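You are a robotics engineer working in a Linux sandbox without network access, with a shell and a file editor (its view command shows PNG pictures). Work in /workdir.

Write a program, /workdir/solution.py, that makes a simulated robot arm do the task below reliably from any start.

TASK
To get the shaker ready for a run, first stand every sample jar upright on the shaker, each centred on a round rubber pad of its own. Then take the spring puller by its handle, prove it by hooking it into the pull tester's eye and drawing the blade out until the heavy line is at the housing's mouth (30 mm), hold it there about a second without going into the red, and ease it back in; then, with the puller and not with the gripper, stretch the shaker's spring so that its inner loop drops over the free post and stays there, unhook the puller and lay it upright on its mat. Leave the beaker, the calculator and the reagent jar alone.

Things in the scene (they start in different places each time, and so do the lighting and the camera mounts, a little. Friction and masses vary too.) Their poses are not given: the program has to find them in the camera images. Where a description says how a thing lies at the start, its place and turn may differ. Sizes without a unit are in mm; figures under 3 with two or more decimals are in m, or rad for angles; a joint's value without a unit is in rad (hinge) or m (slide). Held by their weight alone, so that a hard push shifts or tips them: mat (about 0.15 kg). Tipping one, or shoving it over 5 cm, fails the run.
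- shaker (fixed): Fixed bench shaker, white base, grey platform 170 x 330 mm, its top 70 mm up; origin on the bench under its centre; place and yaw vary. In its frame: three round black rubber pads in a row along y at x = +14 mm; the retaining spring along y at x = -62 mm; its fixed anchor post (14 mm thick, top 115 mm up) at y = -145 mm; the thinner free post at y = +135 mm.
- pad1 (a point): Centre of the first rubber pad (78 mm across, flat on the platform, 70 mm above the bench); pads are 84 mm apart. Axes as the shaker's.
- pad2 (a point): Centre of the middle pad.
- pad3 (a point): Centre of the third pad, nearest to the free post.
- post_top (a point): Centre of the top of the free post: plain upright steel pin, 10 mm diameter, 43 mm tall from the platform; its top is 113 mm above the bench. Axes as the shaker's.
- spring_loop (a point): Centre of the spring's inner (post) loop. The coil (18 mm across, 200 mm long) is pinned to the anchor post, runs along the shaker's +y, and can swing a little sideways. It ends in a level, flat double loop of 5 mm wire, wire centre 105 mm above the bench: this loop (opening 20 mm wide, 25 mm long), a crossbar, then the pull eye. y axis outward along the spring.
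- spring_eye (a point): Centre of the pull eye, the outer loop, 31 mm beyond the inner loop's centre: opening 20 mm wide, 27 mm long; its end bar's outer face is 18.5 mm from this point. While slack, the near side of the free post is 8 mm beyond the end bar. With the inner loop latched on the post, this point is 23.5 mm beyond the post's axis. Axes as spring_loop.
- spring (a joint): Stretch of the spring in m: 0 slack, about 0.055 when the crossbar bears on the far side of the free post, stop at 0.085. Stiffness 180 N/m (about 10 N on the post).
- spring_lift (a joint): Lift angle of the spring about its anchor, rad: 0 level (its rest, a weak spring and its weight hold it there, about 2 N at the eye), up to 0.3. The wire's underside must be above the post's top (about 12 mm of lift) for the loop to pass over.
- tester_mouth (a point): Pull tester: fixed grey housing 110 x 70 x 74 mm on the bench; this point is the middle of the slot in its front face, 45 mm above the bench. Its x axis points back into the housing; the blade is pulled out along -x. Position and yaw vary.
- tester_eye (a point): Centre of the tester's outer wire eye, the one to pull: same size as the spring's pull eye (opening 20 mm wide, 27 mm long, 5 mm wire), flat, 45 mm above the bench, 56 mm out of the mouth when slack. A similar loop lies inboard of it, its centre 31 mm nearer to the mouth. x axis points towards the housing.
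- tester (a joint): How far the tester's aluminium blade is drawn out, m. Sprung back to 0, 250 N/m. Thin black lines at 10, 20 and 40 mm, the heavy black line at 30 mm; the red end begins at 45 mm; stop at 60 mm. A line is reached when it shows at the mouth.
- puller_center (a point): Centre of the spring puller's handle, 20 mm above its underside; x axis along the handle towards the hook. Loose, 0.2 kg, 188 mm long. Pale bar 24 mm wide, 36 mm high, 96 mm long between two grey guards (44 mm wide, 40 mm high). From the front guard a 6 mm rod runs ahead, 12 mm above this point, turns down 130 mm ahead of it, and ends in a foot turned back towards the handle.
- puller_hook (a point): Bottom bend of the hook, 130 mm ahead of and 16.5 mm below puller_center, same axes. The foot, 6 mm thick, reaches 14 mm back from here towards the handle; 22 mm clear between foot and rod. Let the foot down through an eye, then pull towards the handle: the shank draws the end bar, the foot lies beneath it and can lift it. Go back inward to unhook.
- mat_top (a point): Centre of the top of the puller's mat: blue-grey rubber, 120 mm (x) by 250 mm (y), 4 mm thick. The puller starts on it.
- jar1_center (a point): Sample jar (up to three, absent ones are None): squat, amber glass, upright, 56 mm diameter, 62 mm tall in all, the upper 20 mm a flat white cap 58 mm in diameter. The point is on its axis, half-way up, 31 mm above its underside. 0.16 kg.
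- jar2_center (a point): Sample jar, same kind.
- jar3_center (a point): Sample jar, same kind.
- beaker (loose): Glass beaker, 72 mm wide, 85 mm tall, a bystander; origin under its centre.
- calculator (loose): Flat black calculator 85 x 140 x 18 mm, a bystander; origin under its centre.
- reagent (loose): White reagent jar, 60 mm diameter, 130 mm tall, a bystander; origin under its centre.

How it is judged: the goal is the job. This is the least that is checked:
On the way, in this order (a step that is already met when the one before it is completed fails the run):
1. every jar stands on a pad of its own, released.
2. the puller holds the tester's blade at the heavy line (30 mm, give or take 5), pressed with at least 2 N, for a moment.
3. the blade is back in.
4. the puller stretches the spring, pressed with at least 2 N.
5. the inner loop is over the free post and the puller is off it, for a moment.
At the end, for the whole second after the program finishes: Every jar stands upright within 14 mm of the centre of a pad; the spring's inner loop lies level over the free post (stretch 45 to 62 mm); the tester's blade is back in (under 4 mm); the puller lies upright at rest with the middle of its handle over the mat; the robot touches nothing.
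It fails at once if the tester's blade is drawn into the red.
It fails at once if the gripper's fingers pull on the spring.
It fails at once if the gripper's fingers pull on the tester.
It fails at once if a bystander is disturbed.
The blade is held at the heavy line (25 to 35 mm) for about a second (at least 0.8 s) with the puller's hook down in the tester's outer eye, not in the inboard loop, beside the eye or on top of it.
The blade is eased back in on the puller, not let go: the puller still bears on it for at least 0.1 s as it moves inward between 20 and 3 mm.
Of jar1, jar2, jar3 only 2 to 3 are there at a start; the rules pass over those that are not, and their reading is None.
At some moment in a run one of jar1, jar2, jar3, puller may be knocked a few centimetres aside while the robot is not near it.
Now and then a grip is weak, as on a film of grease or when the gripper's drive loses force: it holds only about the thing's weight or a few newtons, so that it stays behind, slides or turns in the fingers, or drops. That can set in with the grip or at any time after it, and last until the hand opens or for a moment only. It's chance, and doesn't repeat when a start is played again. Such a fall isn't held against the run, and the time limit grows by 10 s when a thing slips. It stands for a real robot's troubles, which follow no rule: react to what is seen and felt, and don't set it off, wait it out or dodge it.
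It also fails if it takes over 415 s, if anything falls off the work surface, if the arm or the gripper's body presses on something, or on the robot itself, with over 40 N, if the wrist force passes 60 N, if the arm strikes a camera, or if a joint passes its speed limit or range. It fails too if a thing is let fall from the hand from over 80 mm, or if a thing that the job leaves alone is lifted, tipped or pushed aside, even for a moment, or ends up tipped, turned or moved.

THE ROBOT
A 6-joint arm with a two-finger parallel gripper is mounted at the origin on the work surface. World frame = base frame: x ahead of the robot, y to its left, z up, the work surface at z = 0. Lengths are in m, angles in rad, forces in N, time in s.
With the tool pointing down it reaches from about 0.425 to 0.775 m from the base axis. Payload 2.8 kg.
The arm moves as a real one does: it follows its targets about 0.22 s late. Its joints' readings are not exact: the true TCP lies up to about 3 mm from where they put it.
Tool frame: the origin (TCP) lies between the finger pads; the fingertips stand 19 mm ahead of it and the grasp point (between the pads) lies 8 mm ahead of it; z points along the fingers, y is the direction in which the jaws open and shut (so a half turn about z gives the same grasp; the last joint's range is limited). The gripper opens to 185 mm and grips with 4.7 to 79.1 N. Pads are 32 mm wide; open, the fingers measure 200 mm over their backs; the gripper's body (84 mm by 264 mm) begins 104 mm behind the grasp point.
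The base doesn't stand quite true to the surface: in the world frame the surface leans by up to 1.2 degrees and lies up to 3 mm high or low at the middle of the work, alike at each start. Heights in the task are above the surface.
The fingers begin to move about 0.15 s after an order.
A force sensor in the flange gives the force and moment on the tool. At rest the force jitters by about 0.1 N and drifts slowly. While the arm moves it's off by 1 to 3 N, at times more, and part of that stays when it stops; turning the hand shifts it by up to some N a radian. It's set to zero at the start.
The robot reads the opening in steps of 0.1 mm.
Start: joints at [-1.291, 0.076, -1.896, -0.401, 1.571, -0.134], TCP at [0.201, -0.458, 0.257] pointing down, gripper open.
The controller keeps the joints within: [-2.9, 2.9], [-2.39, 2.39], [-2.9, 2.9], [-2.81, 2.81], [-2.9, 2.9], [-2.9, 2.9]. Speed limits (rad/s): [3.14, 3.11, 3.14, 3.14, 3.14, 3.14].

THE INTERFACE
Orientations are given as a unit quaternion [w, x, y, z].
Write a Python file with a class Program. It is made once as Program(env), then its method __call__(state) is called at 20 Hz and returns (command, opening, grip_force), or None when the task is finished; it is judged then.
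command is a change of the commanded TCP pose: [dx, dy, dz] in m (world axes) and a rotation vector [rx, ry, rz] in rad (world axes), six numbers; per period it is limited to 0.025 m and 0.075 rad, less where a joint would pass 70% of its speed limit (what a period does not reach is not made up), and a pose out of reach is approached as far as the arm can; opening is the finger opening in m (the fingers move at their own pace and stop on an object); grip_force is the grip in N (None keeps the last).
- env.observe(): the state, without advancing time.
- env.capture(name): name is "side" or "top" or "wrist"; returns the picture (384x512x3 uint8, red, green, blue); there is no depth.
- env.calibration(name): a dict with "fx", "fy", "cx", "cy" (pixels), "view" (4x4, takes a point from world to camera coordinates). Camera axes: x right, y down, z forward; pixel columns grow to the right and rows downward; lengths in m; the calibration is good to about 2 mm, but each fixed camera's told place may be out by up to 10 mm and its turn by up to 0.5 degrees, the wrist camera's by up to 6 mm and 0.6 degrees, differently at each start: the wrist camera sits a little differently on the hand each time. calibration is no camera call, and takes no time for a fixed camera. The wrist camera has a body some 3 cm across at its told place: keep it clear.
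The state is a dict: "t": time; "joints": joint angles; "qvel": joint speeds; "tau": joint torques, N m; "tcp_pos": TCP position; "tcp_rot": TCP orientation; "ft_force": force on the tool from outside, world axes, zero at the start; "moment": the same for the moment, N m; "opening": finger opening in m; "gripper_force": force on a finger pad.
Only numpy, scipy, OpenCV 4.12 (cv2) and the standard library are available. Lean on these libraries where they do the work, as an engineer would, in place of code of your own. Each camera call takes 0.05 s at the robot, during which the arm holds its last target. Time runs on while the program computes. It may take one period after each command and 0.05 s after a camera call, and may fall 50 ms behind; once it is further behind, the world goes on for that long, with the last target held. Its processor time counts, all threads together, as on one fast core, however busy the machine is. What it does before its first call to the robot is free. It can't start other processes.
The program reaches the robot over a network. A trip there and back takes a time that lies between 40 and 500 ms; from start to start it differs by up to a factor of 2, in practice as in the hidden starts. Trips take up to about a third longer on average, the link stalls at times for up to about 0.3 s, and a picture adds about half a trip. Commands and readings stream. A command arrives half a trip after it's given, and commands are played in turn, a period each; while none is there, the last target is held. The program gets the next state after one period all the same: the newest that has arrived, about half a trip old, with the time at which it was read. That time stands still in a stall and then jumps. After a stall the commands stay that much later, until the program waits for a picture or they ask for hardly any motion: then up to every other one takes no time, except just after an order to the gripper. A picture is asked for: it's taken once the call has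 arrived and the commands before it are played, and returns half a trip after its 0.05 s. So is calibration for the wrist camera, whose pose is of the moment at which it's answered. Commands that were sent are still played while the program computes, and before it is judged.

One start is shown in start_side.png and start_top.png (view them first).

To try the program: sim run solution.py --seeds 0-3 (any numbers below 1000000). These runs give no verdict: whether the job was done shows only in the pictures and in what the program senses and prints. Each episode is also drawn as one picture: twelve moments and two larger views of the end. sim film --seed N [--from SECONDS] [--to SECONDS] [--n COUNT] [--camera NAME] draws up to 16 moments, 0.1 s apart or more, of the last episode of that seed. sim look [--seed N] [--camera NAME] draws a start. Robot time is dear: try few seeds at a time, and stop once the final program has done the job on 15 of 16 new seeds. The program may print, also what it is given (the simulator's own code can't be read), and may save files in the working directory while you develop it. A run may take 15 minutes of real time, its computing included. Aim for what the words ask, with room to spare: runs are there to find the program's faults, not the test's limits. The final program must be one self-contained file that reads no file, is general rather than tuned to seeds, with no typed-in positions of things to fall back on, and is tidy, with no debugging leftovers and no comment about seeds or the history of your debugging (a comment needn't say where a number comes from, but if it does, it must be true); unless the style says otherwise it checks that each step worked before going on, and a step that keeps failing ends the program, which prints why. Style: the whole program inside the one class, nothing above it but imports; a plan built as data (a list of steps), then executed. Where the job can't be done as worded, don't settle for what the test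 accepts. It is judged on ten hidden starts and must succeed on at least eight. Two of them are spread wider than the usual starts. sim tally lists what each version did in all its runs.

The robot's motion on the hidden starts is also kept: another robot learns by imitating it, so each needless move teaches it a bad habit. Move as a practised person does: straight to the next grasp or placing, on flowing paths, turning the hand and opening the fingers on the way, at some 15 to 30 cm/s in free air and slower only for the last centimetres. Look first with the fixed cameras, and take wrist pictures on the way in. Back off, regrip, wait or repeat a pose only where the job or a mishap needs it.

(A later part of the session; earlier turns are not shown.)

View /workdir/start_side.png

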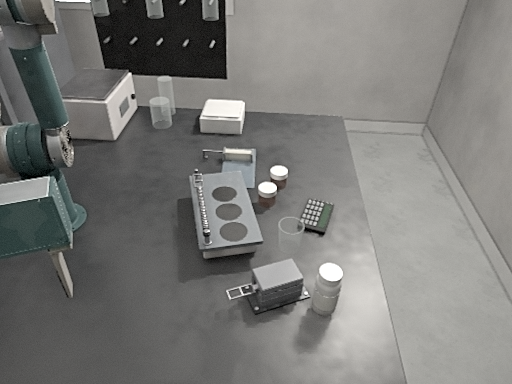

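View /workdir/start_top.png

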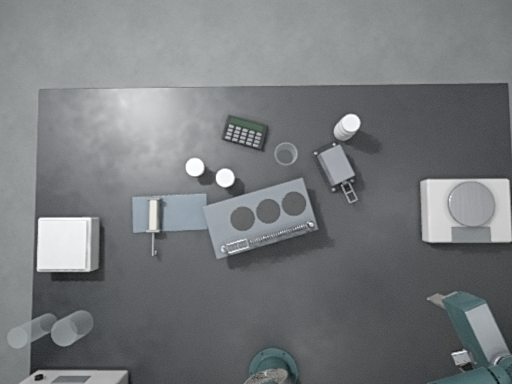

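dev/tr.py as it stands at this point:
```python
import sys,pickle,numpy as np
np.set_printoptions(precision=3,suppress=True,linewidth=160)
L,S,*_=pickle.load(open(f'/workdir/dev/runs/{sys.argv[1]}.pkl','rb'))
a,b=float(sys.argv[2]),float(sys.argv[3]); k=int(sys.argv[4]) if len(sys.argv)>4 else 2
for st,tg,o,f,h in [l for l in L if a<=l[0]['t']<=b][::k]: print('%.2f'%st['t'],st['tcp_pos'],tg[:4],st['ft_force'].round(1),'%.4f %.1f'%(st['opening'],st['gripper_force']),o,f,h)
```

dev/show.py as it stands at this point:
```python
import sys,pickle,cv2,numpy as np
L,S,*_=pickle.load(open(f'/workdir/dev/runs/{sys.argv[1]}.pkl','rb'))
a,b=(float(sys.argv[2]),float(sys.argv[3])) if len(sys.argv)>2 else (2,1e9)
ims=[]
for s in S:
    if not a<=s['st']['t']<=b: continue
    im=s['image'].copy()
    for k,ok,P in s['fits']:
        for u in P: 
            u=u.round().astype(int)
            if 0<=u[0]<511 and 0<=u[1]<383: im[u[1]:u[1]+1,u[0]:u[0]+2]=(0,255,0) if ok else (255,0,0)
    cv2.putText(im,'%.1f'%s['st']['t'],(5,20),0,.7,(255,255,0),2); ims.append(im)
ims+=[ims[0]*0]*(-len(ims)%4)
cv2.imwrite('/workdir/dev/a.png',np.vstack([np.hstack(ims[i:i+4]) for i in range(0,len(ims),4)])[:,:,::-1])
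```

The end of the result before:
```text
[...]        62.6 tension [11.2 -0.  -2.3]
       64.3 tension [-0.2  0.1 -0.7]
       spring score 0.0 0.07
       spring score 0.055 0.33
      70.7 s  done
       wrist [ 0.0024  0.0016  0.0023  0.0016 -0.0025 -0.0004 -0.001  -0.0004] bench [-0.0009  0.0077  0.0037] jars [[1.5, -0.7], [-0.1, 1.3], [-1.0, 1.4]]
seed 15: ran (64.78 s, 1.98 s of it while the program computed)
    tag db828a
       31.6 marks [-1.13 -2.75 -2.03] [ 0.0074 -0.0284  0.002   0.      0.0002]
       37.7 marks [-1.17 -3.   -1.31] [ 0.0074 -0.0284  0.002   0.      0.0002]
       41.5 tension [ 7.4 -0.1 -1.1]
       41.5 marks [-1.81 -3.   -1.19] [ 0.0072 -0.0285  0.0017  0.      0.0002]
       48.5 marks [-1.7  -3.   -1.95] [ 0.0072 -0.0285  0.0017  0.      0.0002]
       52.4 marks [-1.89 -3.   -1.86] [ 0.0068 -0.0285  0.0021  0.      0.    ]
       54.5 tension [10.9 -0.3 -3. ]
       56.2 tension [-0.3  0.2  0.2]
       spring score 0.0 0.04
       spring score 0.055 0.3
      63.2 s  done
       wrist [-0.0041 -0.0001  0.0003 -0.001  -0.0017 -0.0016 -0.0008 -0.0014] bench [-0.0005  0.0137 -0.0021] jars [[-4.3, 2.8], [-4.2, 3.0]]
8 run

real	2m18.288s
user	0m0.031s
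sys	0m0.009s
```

```bash
cd /workdir; python3 dev/tr.py c09cc9 78.3 83 3; echo; python3 dev/tr.py 29efd2 50.3 55 3; echo;  python3 dev/tr.py c09cc9 97.6 105 3; python3 dev/show.py c09cc9 66 130; sim film --seed 11 --from 98.5 --to 105 --n 12 --camera side
```

View /workdir/dev/a.png

```text
78.45 [ 0.236 -0.282  0.053] [ 0.235 -0.281  0.051 -0.423] [ 9.3 -2.7 -1.9] 0.0239 49.8 0.0 21.0 puller
78.60 [ 0.236 -0.282  0.053] [ 0.237 -0.282  0.051 -0.423] [ 8.9 -2.8 -1.8] 0.0239 49.8 0.0 21.0 puller
78.79 [ 0.236 -0.282  0.053] [ 0.241 -0.284  0.051 -0.423] [ 9.1 -2.9 -2. ] 0.0239 49.8 0.0 21.0 puller
78.93 [ 0.236 -0.282  0.053] [ 0.244 -0.285  0.051 -0.423] [ 9.1 -2.9 -2.1] 0.0239 49.8 0.0 21.0 puller
79.08 [ 0.236 -0.282  0.053] [ 0.247 -0.286  0.051 -0.423] [ 8.8 -3.8 -1.1] 0.0240 21.0 0.0 21.0 puller
79.22 [ 0.236 -0.282  0.053] [ 0.251 -0.288  0.051 -0.423] [ 6.4 -2.2  2.3] 0.0240 21.0 0.0 21.0 puller
79.43 [ 0.236 -0.282  0.052] [ 0.254 -0.289  0.051 -0.423] [ 6.8 -1.8 -0.7] 0.0240 21.0 0.0 21.0 puller
79.52 [ 0.237 -0.283  0.052] [ 0.258 -0.291  0.051 -0.423] [ 6.6 -1.6 -1.2] 0.0240 21.0 0.0 21.0 puller
79.67 [ 0.24  -0.284  0.052] [ 0.261 -0.292  0.051 -0.423] [ 6.  -1.3 -0.8] 0.0240 21.0 0.0 21.0 puller
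79.85 [ 0.245 -0.287  0.052] [ 0.265 -0.294  0.051 -0.423] [ 4.4 -1.  -1.6] 0.0240 21.0 0.0 21.0 puller
80.00 [ 0.249 -0.288  0.052] [ 0.271 -0.297  0.051 -0.423] [ 3.4 -0.5 -0.9] 0.0240 21.0 0.0 21.0 puller
80.19 [ 0.254 -0.29   0.053] [ 0.276 -0.299  0.051 -0.423] [ 2.4  0.1 -1.1] 0.0240 21.0 0.0 21.0 puller
80.34 [ 0.258 -0.291  0.053] [ 0.278 -0.3    0.051 -0.423] [ 1.6  0.2 -1.6] 0.0240 21.0 0.0 21.0 puller
80.50 [ 0.261 -0.293  0.052] [ 0.278 -0.3    0.051 -0.423] [ 1.4  0.2 -0.9] 0.0240 21.0 0.0 50.0 puller
80.63 [ 0.265 -0.294  0.052] [ 0.278 -0.3    0.053 -0.423] [ 1.2 -0.1 -1.7] 0.0240 21.0 0.0 50.0 puller
80.78 [ 0.27  -0.297  0.052] [ 0.278 -0.3    0.059 -0.423] [ 1.4 -0.  -1.6] 0.0240 21.0 0.0 50.0 puller
80.86 [ 0.272 -0.298  0.052] [ 0.278 -0.3    0.068 -0.423] [ 0.8 -0.3 -1.4] 0.0240 21.0 0.0 50.0 puller
81.09 [ 0.277 -0.3    0.052] [ 0.278 -0.3    0.082 -0.423] [-2.   1.5 -0.8] 0.0239 50.0 0.0 50.0 puller
81.25 [ 0.277 -0.3    0.051] [ 0.278 -0.301  0.102 -0.423] [-2.8  1.4 -0.4] 0.0239 50.0 0.0 50.0 puller
81.40 [ 0.277 -0.3    0.051] [ 0.278 -0.301  0.124 -0.423] [-1.3  1.  -1.5] 0.0239 50.0 0.0 50.0 puller
81.53 [ 0.277 -0.299  0.054] [ 0.278 -0.301  0.145 -0.423] [-2.5  1.8 -2.6] 0.0239 50.0 0.0 50.0 puller
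81.69 [ 0.277 -0.3    0.061] [ 0.28  -0.3    0.166 -0.432] [-3.9  2.7 -3.1] 0.0239 50.0 0.0 50.0 puller
81.84 [ 0.279 -0.301  0.072] [ 0.292 -0.288  0.18  -0.49 ] [ 2.1 -0.7 -0.9] 0.0239 50.0 0.0 50.0 puller
81.97 [ 0.279 -0.301  0.084] [ 0.315 -0.261  0.185 -0.606] [ 1.3 -0.1 -2.3] 0.0239 50.0 0.0 50.0 puller
82.12 [ 0.279 -0.302  0.104] [ 0.341 -0.227  0.187 -0.743] [ 1.   1.  -0.9] 0.0239 50.0 0.0 50.0 puller
82.28 [ 0.279 -0.302  0.126] [ 0.363 -0.189  0.19  -0.88 ] [ 1.9  0.8 -1.1] 0.0239 50.0 0.0 50.0 puller
82.40 [ 0.28  -0.302  0.144] [ 0.381 -0.149  0.192 -1.017] [ 0.5 -0.5 -1.1] 0.0239 50.0 0.0 50.0 puller
82.55 [ 0.283 -0.3    0.164] [ 0.395 -0.108  0.195 -1.155] [ 2.1 -0.  -1.2] 0.0239 50.0 0.0 50.0 puller
82.70 [ 0.294 -0.288  0.178] [ 0.405 -0.067  0.197 -1.292] [ 1.4 -0.7 -0.1] 0.0239 50.0 0.0 50.0 puller
82.89 [ 0.322 -0.256  0.186] [ 0.415 -0.027  0.199 -1.429] [ 0.6 -0.7 -1.5] 0.0239 50.0 0.0 50.0 puller
82.97 [ 0.334 -0.239  0.188] [ 0.43   0.011  0.202 -1.566] [-0.5 -0.  -1.2] 0.0239 50.0 0.0 50.0 puller

50.45 [ 0.334 -0.336  0.061] [ 0.333 -0.336  0.06  -0.062] [ 8.6 -1.5 -4.1] 0.0239 50.0 0.0 50.0 puller
50.62 [ 0.334 -0.336  0.061] [ 0.333 -0.336  0.06  -0.062] [ 8.4 -1.5 -4. ] 0.0239 50.0 0.0 21.0 puller
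50.70 [ 0.334 -0.336  0.061] [ 0.336 -0.336  0.06  -0.062] [ 8.5 -1.7 -4.2] 0.0239 50.0 0.0 21.0 puller
50.83 [ 0.334 -0.336  0.061] [ 0.34  -0.336  0.06  -0.062] [ 8.3 -1.6 -4.1] 0.0239 50.0 0.0 21.0 puller
51.01 [ 0.334 -0.336  0.061] [ 0.344 -0.336  0.06  -0.062] [ 8.5 -2.1 -3.1] 0.0240 21.0 0.0 21.0 puller
51.18 [ 0.334 -0.336  0.061] [ 0.348 -0.337  0.06  -0.062] [ 7.6 -1.5 -3.3] 0.0240 21.0 0.0 21.0 puller
51.38 [ 0.334 -0.337  0.062] [ 0.351 -0.337  0.06  -0.062] [ 7.5 -0.5 -3.2] 0.0240 21.0 0.0 21.0 puller
51.52 [ 0.338 -0.338  0.063] [ 0.355 -0.337  0.06  -0.062] [ 6.  -0.9 -2.9] 0.0240 21.0 0.0 21.0 puller
51.67 [ 0.341 -0.338  0.063] [ 0.359 -0.337  0.06  -0.062] [ 5.3 -1.  -1.9] 0.0240 21.0 0.0 21.0 puller
51.83 [ 0.345 -0.338  0.062] [ 0.363 -0.337  0.06  -0.062] [ 4.5 -2.2 -1.2] 0.0240 21.0 0.0 21.0 puller
51.98 [ 0.349 -0.338  0.061] [ 0.368 -0.338  0.06  -0.062] [ 3.5 -1.7 -1.8] 0.0240 21.0 0.0 21.0 puller
52.14 [ 0.353 -0.337  0.061] [ 0.374 -0.338  0.06  -0.062] [ 2.7 -1.8 -2.4] 0.0240 21.0 0.0 21.0 puller
52.29 [ 0.357 -0.338  0.06 ] [ 0.379 -0.338  0.059 -0.062] [ 1.8 -1.2 -1.9] 0.0240 21.0 0.0 21.0 puller
52.35 [ 0.358 -0.338  0.06 ] [ 0.38  -0.338  0.059 -0.062] [ 1.  -1.5 -2.1] 0.0240 21.0 0.0 21.0 puller
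52.50 [ 0.362 -0.338  0.06 ] [ 0.38  -0.338  0.06  -0.062] [ 0.5 -1.9 -2.1] 0.0240 21.0 0.0 50.0 puller
52.73 [ 0.37  -0.338  0.06 ] [ 0.38  -0.339  0.063 -0.062] [ 0.7 -1.6 -1.7] 0.0240 21.0 0.0 50.0 puller
52.89 [ 0.376 -0.339  0.06 ] [ 0.38  -0.339  0.07  -0.062] [ 1.5 -1.7 -1.5] 0.0240 21.0 0.0 50.0 puller
53.02 [ 0.379 -0.339  0.06 ] [ 0.38  -0.339  0.082 -0.062] [ 0.9 -1.6 -1.7] 0.0239 50.0 0.0 50.0 puller
53.17 [ 0.38  -0.339  0.06 ] [ 0.381 -0.339  0.1   -0.062] [ 0.6 -1.2 -1.5] 0.0239 50.0 0.0 50.0 puller
53.30 [ 0.38  -0.339  0.06 ] [ 0.381 -0.339  0.121 -0.062] [ 0.7 -1.7 -1.6] 0.0239 50.0 0.0 50.0 puller
53.48 [ 0.379 -0.338  0.063] [ 0.381 -0.339  0.143 -0.062] [ 0.5 -1.1 -2.4] 0.0239 50.0 0.0 50.0 puller
53.64 [ 0.38  -0.339  0.073] [ 0.381 -0.339  0.164 -0.064] [ 0.3 -1.3 -2.1] 0.0239 50.0 0.0 50.0 puller
53.78 [ 0.38  -0.339  0.086] [ 0.382 -0.328  0.181 -0.097] [ 0.4 -0.6 -2. ] 0.0239 50.0 0.0 50.0 puller
53.91 [ 0.38  -0.339  0.1  ] [ 0.383 -0.298  0.189 -0.183] [ 0.6 -1.2 -2.6] 0.0239 50.0 0.0 50.0 puller
54.06 [ 0.381 -0.34   0.121] [ 0.385 -0.258  0.191 -0.298] [ 1.4 -0.4 -1.9] 0.0239 50.0 0.0 50.0 puller
54.23 [ 0.381 -0.34   0.146] [ 0.387 -0.217  0.193 -0.417] [ 1.  -1.4 -3.1] 0.0239 50.0 0.0 50.0 puller
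54.34 [ 0.382 -0.338  0.161] [ 0.389 -0.176  0.196 -0.535] [ 1.  -2.5 -2.9] 0.0239 50.0 0.0 50.0 puller
54.49 [ 0.383 -0.328  0.179] [ 0.395 -0.136  0.198 -0.653] [-0.4 -2.  -2.9] 0.0239 50.0 0.0 50.0 puller
54.67 [ 0.387 -0.296  0.192] [ 0.404 -0.096  0.2   -0.772] [ 1.1 -3.5 -0.6] 0.0239 50.0 0.0 50.0 puller
54.83 [ 0.389 -0.258  0.196] [ 0.412 -0.055  0.203 -0.89 ] [-0.6 -3.9 -1.4] 0.0239 50.0 0.0 50.0 puller
54.98 [ 0.391 -0.215  0.199] [ 0.415 -0.012  0.205 -1.008] [ 1.3 -2.2 -2.2] 0.0239 50.0 0.0 50.0 puller

97.73 [0.485 0.124 0.212] [ 0.487  0.125  0.209 -1.983] [-2.3  0.7 -1.6] 0.0239 50.0 0.0 50.0 puller
97.88 [0.485 0.123 0.212] [ 0.496  0.133  0.199 -1.984] [-2.3  0.7 -1.6] 0.0239 50.0 0.0 50.0 puller
98.03 [0.485 0.123 0.212] [ 0.508  0.144  0.186 -1.984] [-2.3  0.9 -1.4] 0.0239 50.0 0.0 50.0 puller
98.12 [0.485 0.123 0.212] [ 0.521  0.155  0.172 -1.985] [-2.3  0.8 -1.5] 0.0239 50.0 0.0 50.0 puller
98.33 [0.485 0.123 0.212] [ 0.53   0.163  0.161 -1.986] [-2.2  0.9 -1.5] 0.0239 50.0 0.0 50.0 puller
98.47 [0.486 0.123 0.21 ] [ 0.531  0.164  0.153 -1.986] [-2.3  0.8 -0.8] 0.0239 50.0 0.0 50.0 puller
98.62 [0.49  0.127 0.203] [ 0.531  0.164  0.147 -1.986] [-2.2  1.1 -1.3] 0.0239 50.0 0.0 50.0 puller
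98.72 [0.498 0.133 0.196] [ 0.531  0.164  0.14  -1.986] [-2.4  1.2  0.3] 0.0239 50.0 0.0 50.0 puller
98.88 [0.509 0.144 0.183] [ 0.531  0.164  0.134 -1.986] [-1.7  1.2 -1.2] 0.0239 50.0 0.0 50.0 puller
99.09 [0.524 0.157 0.164] [ 0.531  0.164  0.127 -1.986] [-1.5  0.9 -2. ] 0.0239 50.0 0.0 50.0 puller
99.21 [0.529 0.161 0.158] [ 0.532  0.165  0.121 -1.986] [-1.8  0.9 -1.9] 0.0239 50.0 0.0 50.0 puller
99.39 [0.533 0.163 0.153] [ 0.533  0.168  0.119 -1.986] [-1.7  1.  -0.5] 0.0239 50.0 0.0 50.0 puller
99.54 [0.533 0.163 0.147] [ 0.535  0.172  0.119 -1.986] [-1.7  0.6 -0.8] 0.0239 50.0 0.0 50.0 puller
99.70 [0.532 0.164 0.139] [ 0.536  0.176  0.121 -1.986] [-2.3  0.7 -0.7] 0.0239 50.0 0.0 50.0 puller
99.83 [0.532 0.164 0.132] [ 0.537  0.176  0.127 -1.986] [-1.5  0.7 -1.1] 0.0239 50.0 0.0 50.0 puller
99.98 [0.532 0.164 0.126] [ 0.537  0.176  0.134 -1.986] [-1.9  0.3 -1.2] 0.0239 50.0 0.0 50.0 puller
100.12 [0.532 0.165 0.121] [ 0.537  0.176  0.14  -1.986] [-2.3  0.3 -1.9] 0.0239 50.0 0.0 50.0 puller
100.17 [0.531 0.166 0.12 ] [ 0.537  0.176  0.147 -1.986] [-1.5  0.3 -1. ] 0.0239 50.0 0.0 50.0 puller
100.43 [0.536 0.173 0.121] [ 0.537  0.177  0.152 -1.986] [-1.8  1.5 -0.9] 0.0239 50.0 0.0 50.0 puller
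100.58 [0.536 0.175 0.122] [ 0.537  0.177  0.152 -1.986] [-1.5  0.6 -2.1] 0.0239 50.0 0.0 50.0 puller
100.73 [0.536 0.176 0.128] [ 0.537  0.177  0.152 -1.986] [-1.7  0.1 -2.6] 0.0239 50.0 0.0 50.0 puller
100.88 [0.537 0.176 0.136] [ 0.537  0.177  0.152 -1.986] [-1.5  1.  -1.5] 0.0239 50.0 0.0 50.0 puller
101.91 [0.537 0.176 0.153] [ 0.538  0.179  0.152 -1.985] [-2.   0.5 -1.7] 0.0239 50.0 0.0 50.0 puller
102.07 [0.537 0.176 0.153] [ 0.541  0.186  0.153 -1.985] [-1.9  0.6 -1.7] 0.0239 50.0 0.0 50.0 puller
102.23 [0.537 0.176 0.153] [ 0.544  0.194  0.153 -1.985] [-2.1  0.9 -1.7] 0.0239 50.0 0.0 50.0 puller
102.38 [0.537 0.176 0.153] [ 0.548  0.202  0.153 -1.985] [-1.8  0.7 -1.7] 0.0239 50.0 0.0 50.0 puller
102.42 [0.537 0.176 0.153] [ 0.551  0.21   0.153 -1.984] [-2.1  0.9 -1.8] 0.0239 50.0 0.0 50.0 puller
102.57 [0.537 0.176 0.154] [ 0.555  0.218  0.153 -1.984] [-2.4  0.4 -1.6] 0.0239 50.0 0.0 50.0 puller
102.81 [0.541 0.184 0.156] [ 0.558  0.227  0.153 -1.984] [-2.   0.5 -0.9] 0.0239 50.0 0.0 50.0 puller
102.97 [0.544 0.192 0.154] [ 0.561  0.234  0.153 -1.983] [-3.1  0.8 -1.6] 0.0239 50.0 0.0 50.0 puller
103.08 [0.546 0.198 0.154] [ 0.563  0.239  0.15  -1.983] [-1.6  0.8 -1.2] 0.0239 50.0 0.0 50.0 puller
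103.23 [0.55  0.206 0.154] [ 0.563  0.239  0.144 -1.983] [-2.1  0.6 -0.7] 0.0239 50.0 0.0 50.0 puller
103.42 [0.554 0.216 0.154] [ 0.563  0.239  0.137 -1.983] [-1.7  0.1 -0.7] 0.0239 50.0 0.0 50.0 puller
103.53 [0.556 0.222 0.154] [ 0.563  0.239  0.13  -1.983] [-1.5  0.4 -1.3] 0.0239 50.0 0.0 50.0 puller
103.68 [0.559 0.229 0.154] [ 0.563  0.239  0.124 -1.983] [-1.9  0.3 -0.6] 0.0239 50.0 0.0 50.0 puller
103.88 [0.562 0.236 0.151] [ 0.563  0.239  0.121 -1.983] [-1.4  0.9 -1.3] 0.0239 50.0 0.0 50.0 puller
103.93 [0.562 0.237 0.149] [ 0.563  0.239  0.121 -1.983] [-2.2  0.7 -2.4] 0.0239 50.0 0.0 50.0 puller
104.02 [0.563 0.238 0.147] [ 0.561  0.235  0.12  -1.983] [-2.5  0.7 -1.2] 0.0239 50.0 0.0 50.0 puller
104.17 [0.565 0.239 0.142] [ 0.559  0.23   0.12  -1.983] [-2.3  0.6 -0.9] 0.0239 50.0 0.0 50.0 puller
104.32 [0.564 0.239 0.135] [ 0.557  0.226  0.12  -1.983] [-2.4  0.8 -0.7] 0.0239 50.0 0.0 50.0 puller
104.62 [0.563 0.239 0.123] [ 0.555  0.221  0.12  -1.983] [-2.1  1.1 -1.1] 0.0239 50.0 0.0 50.0 puller
104.77 [0.563 0.239 0.122] [ 0.553  0.217  0.12  -1.983] [-1.5  1.2 -0.4] 0.0239 50.0 0.0 50.0 puller
104.88 [0.561 0.238 0.12 ] [ 0.553  0.215  0.12  -1.983] [-1.9  1.6 -0.7] 0.0239 50.0 0.0 50.0 puller
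picture: /workdir/pics/part_0_11.png
```

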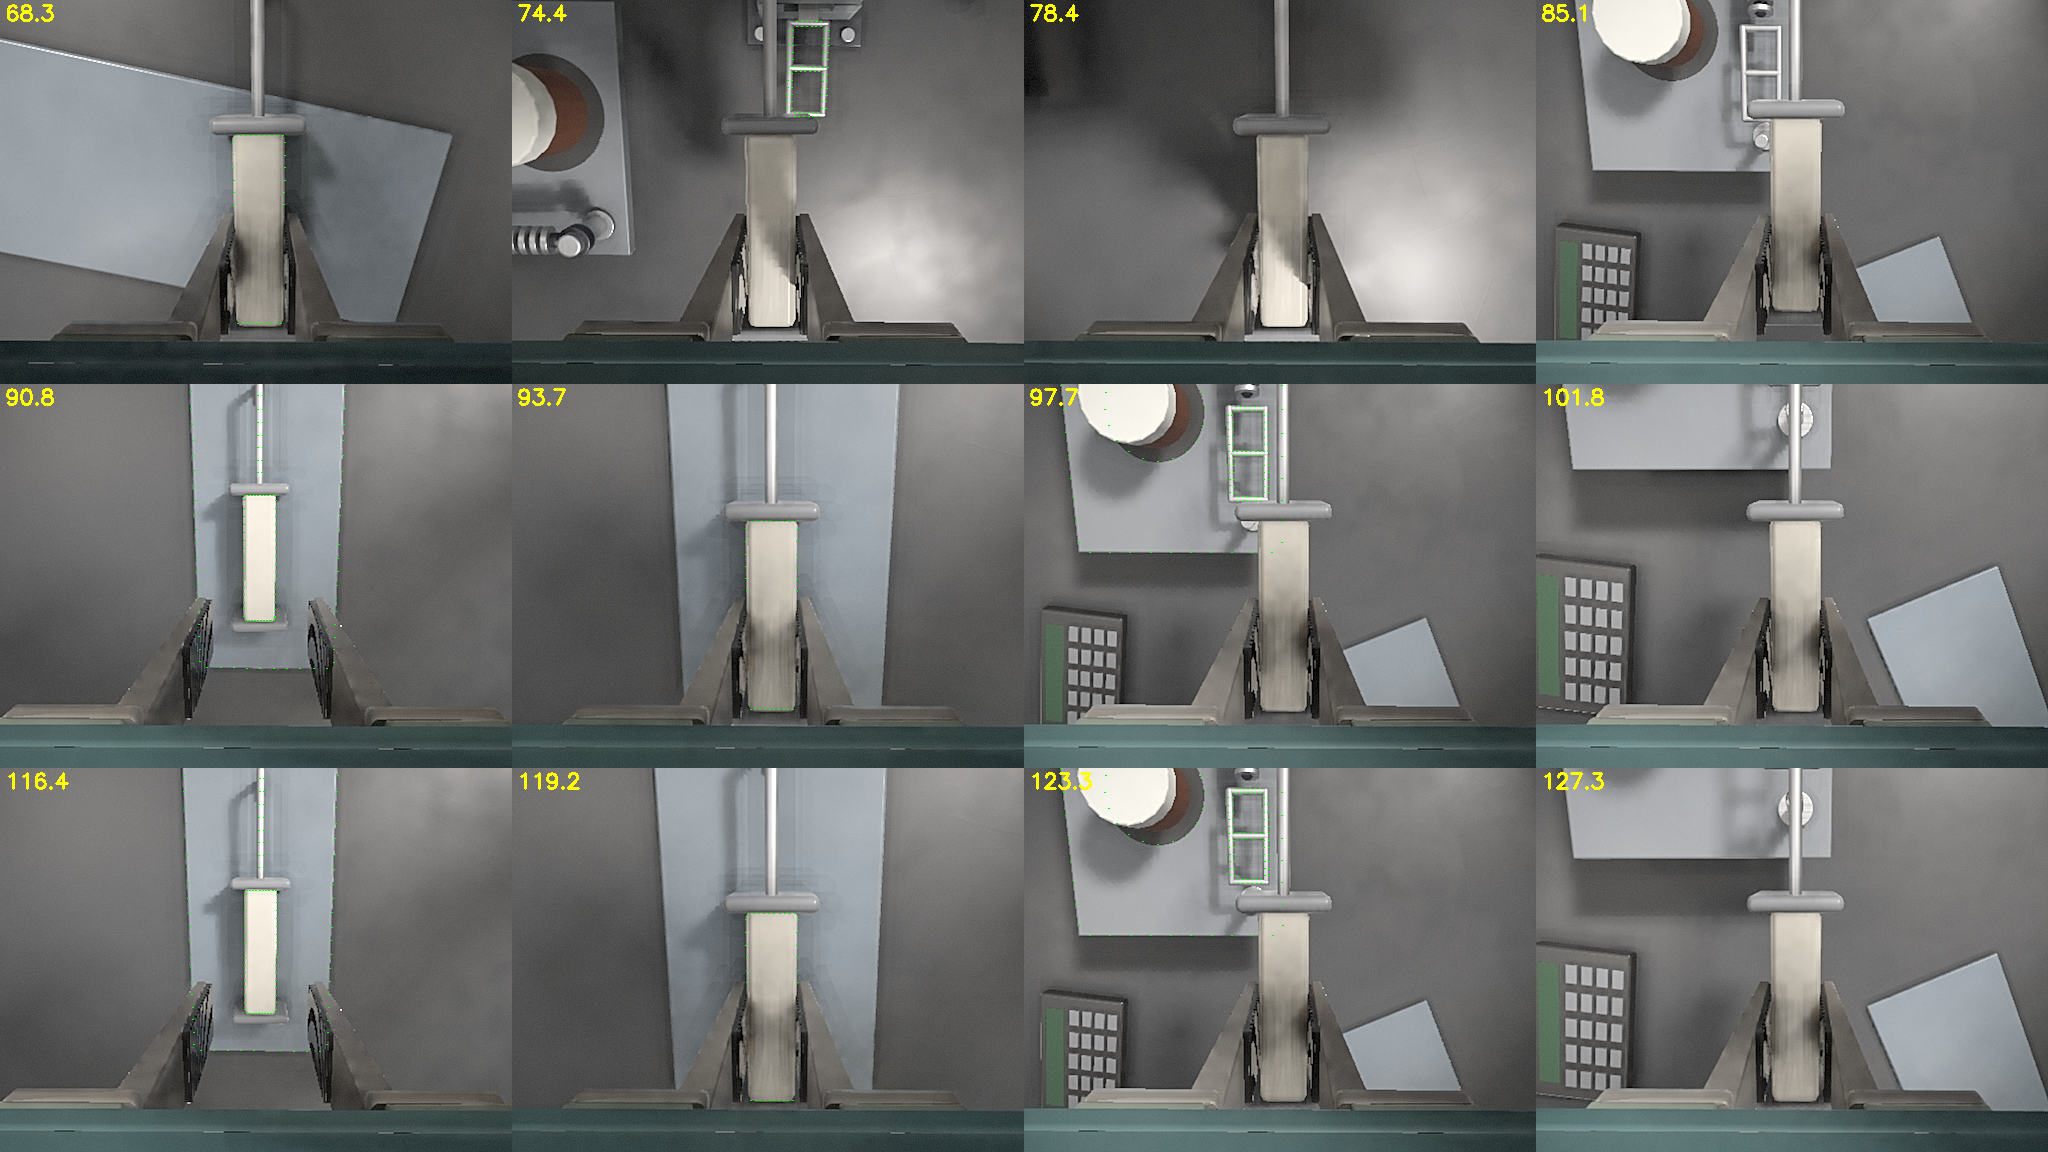

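```bash
cd /workdir; python3 dev/tr.py c09cc9 20.5 23 3; cat > dev/mo.py <<'E'
import pickle,numpy as np,sys
np.set_printoptions(precision=2,suppress=True)
for t in sys.argv[1:]:
    L,S,*_=pickle.load(open(f'/workdir/dev/runs/{t}.pkl','rb'))
    W=[s for s in S if s['camera']=='wrist']
    for a,b in zip(W,W[1:]):
        if [f for f in a['fits'] if f[0]=='spring']:
            R=a['hand'][:3,:3]; print(t,(b['st']['ft_force']-a['st']['ft_force'])@R,(b['st']['moment']-a['st']['moment'])@R)
E
python3 dev/mo.py 18f274 dad673 71935c c09cc9 29efd2 7260ba 0149e2 db828a
```

```text
20.51 [0.631 0.195 0.098] [0.631 0.196 0.041 1.159] [2.5 3.8 0.6] 0.0780 0.0 0.0 15.0 None
21.57 [0.632 0.196 0.043] [0.631 0.196 0.044 1.159] [2.  3.5 4.4] 0.0572 15.0 0.0 15.0 jar 2
21.70 [0.632 0.196 0.043] [0.631 0.196 0.057 1.159] [2.5 3.8 1.5] 0.0572 12.1 0.0 15.0 jar 2
21.83 [0.632 0.196 0.042] [0.631 0.196 0.077 1.159] [2.8 3.9 1.5] 0.0572 12.1 0.0 15.0 jar 2
21.98 [0.631 0.196 0.042] [0.631 0.196 0.099 1.159] [2.6 4.  1.7] 0.0571 12.1 0.0 15.0 jar 2
22.07 [0.631 0.196 0.042] [0.631 0.195 0.12  1.159] [2.7 3.9 1.6] 0.0571 12.1 0.0 15.0 jar 2
22.23 [0.631 0.196 0.042] [0.627 0.187 0.137 1.159] [2.8 4.1 1.4] 0.0571 12.1 0.0 15.0 jar 2
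22.43 [0.628 0.195 0.049] [0.614 0.158 0.141 1.159] [ 3.3  3.7 -2.6] 0.0576 12.1 0.0 15.0 jar 2
22.61 [0.629 0.196 0.072] [0.598 0.121 0.141 1.159] [ 2.3  3.2 -0.9] 0.0576 12.1 0.0 15.0 jar 2
22.74 [0.63  0.196 0.091] [0.584 0.09  0.141 1.159] [ 1.7  3.  -1.1] 0.0244 0.0 0.0 15.0 jar 2
22.89 [0.63  0.196 0.112] [0.58  0.082 0.141 1.159] [ 2.5  3.5 -0.2] 0.0011 0.0 0.0 15.0 jar 2
18f274 [ 0.89 -0.08 -1.96] [-0.01  0.16 -0.01]
dad673 [ 0.43 -0.44 -2.2 ] [0.   0.15 0.  ]
71935c [ 0.81  0.26 -2.25] [ 0.01  0.13 -0.02]
c09cc9 [-0.34  0.14 -0.17] [-0.    0.01  0.  ]
c09cc9 [ 0.86  0.26 -2.01] [0.01 0.16 0.  ]
29efd2 [ 0.57 -0.14 -2.39] [ 0.    0.17 -0.01]
7260ba [ 0.56 -0.01 -2.41] [0.   0.16 0.  ]
0149e2 [ 0.35 -0.25 -2.56] [-0.    0.16  0.01]
db828a [-0.12 -0.2  -2.04] [-0.    0.16 -0.  ]
```

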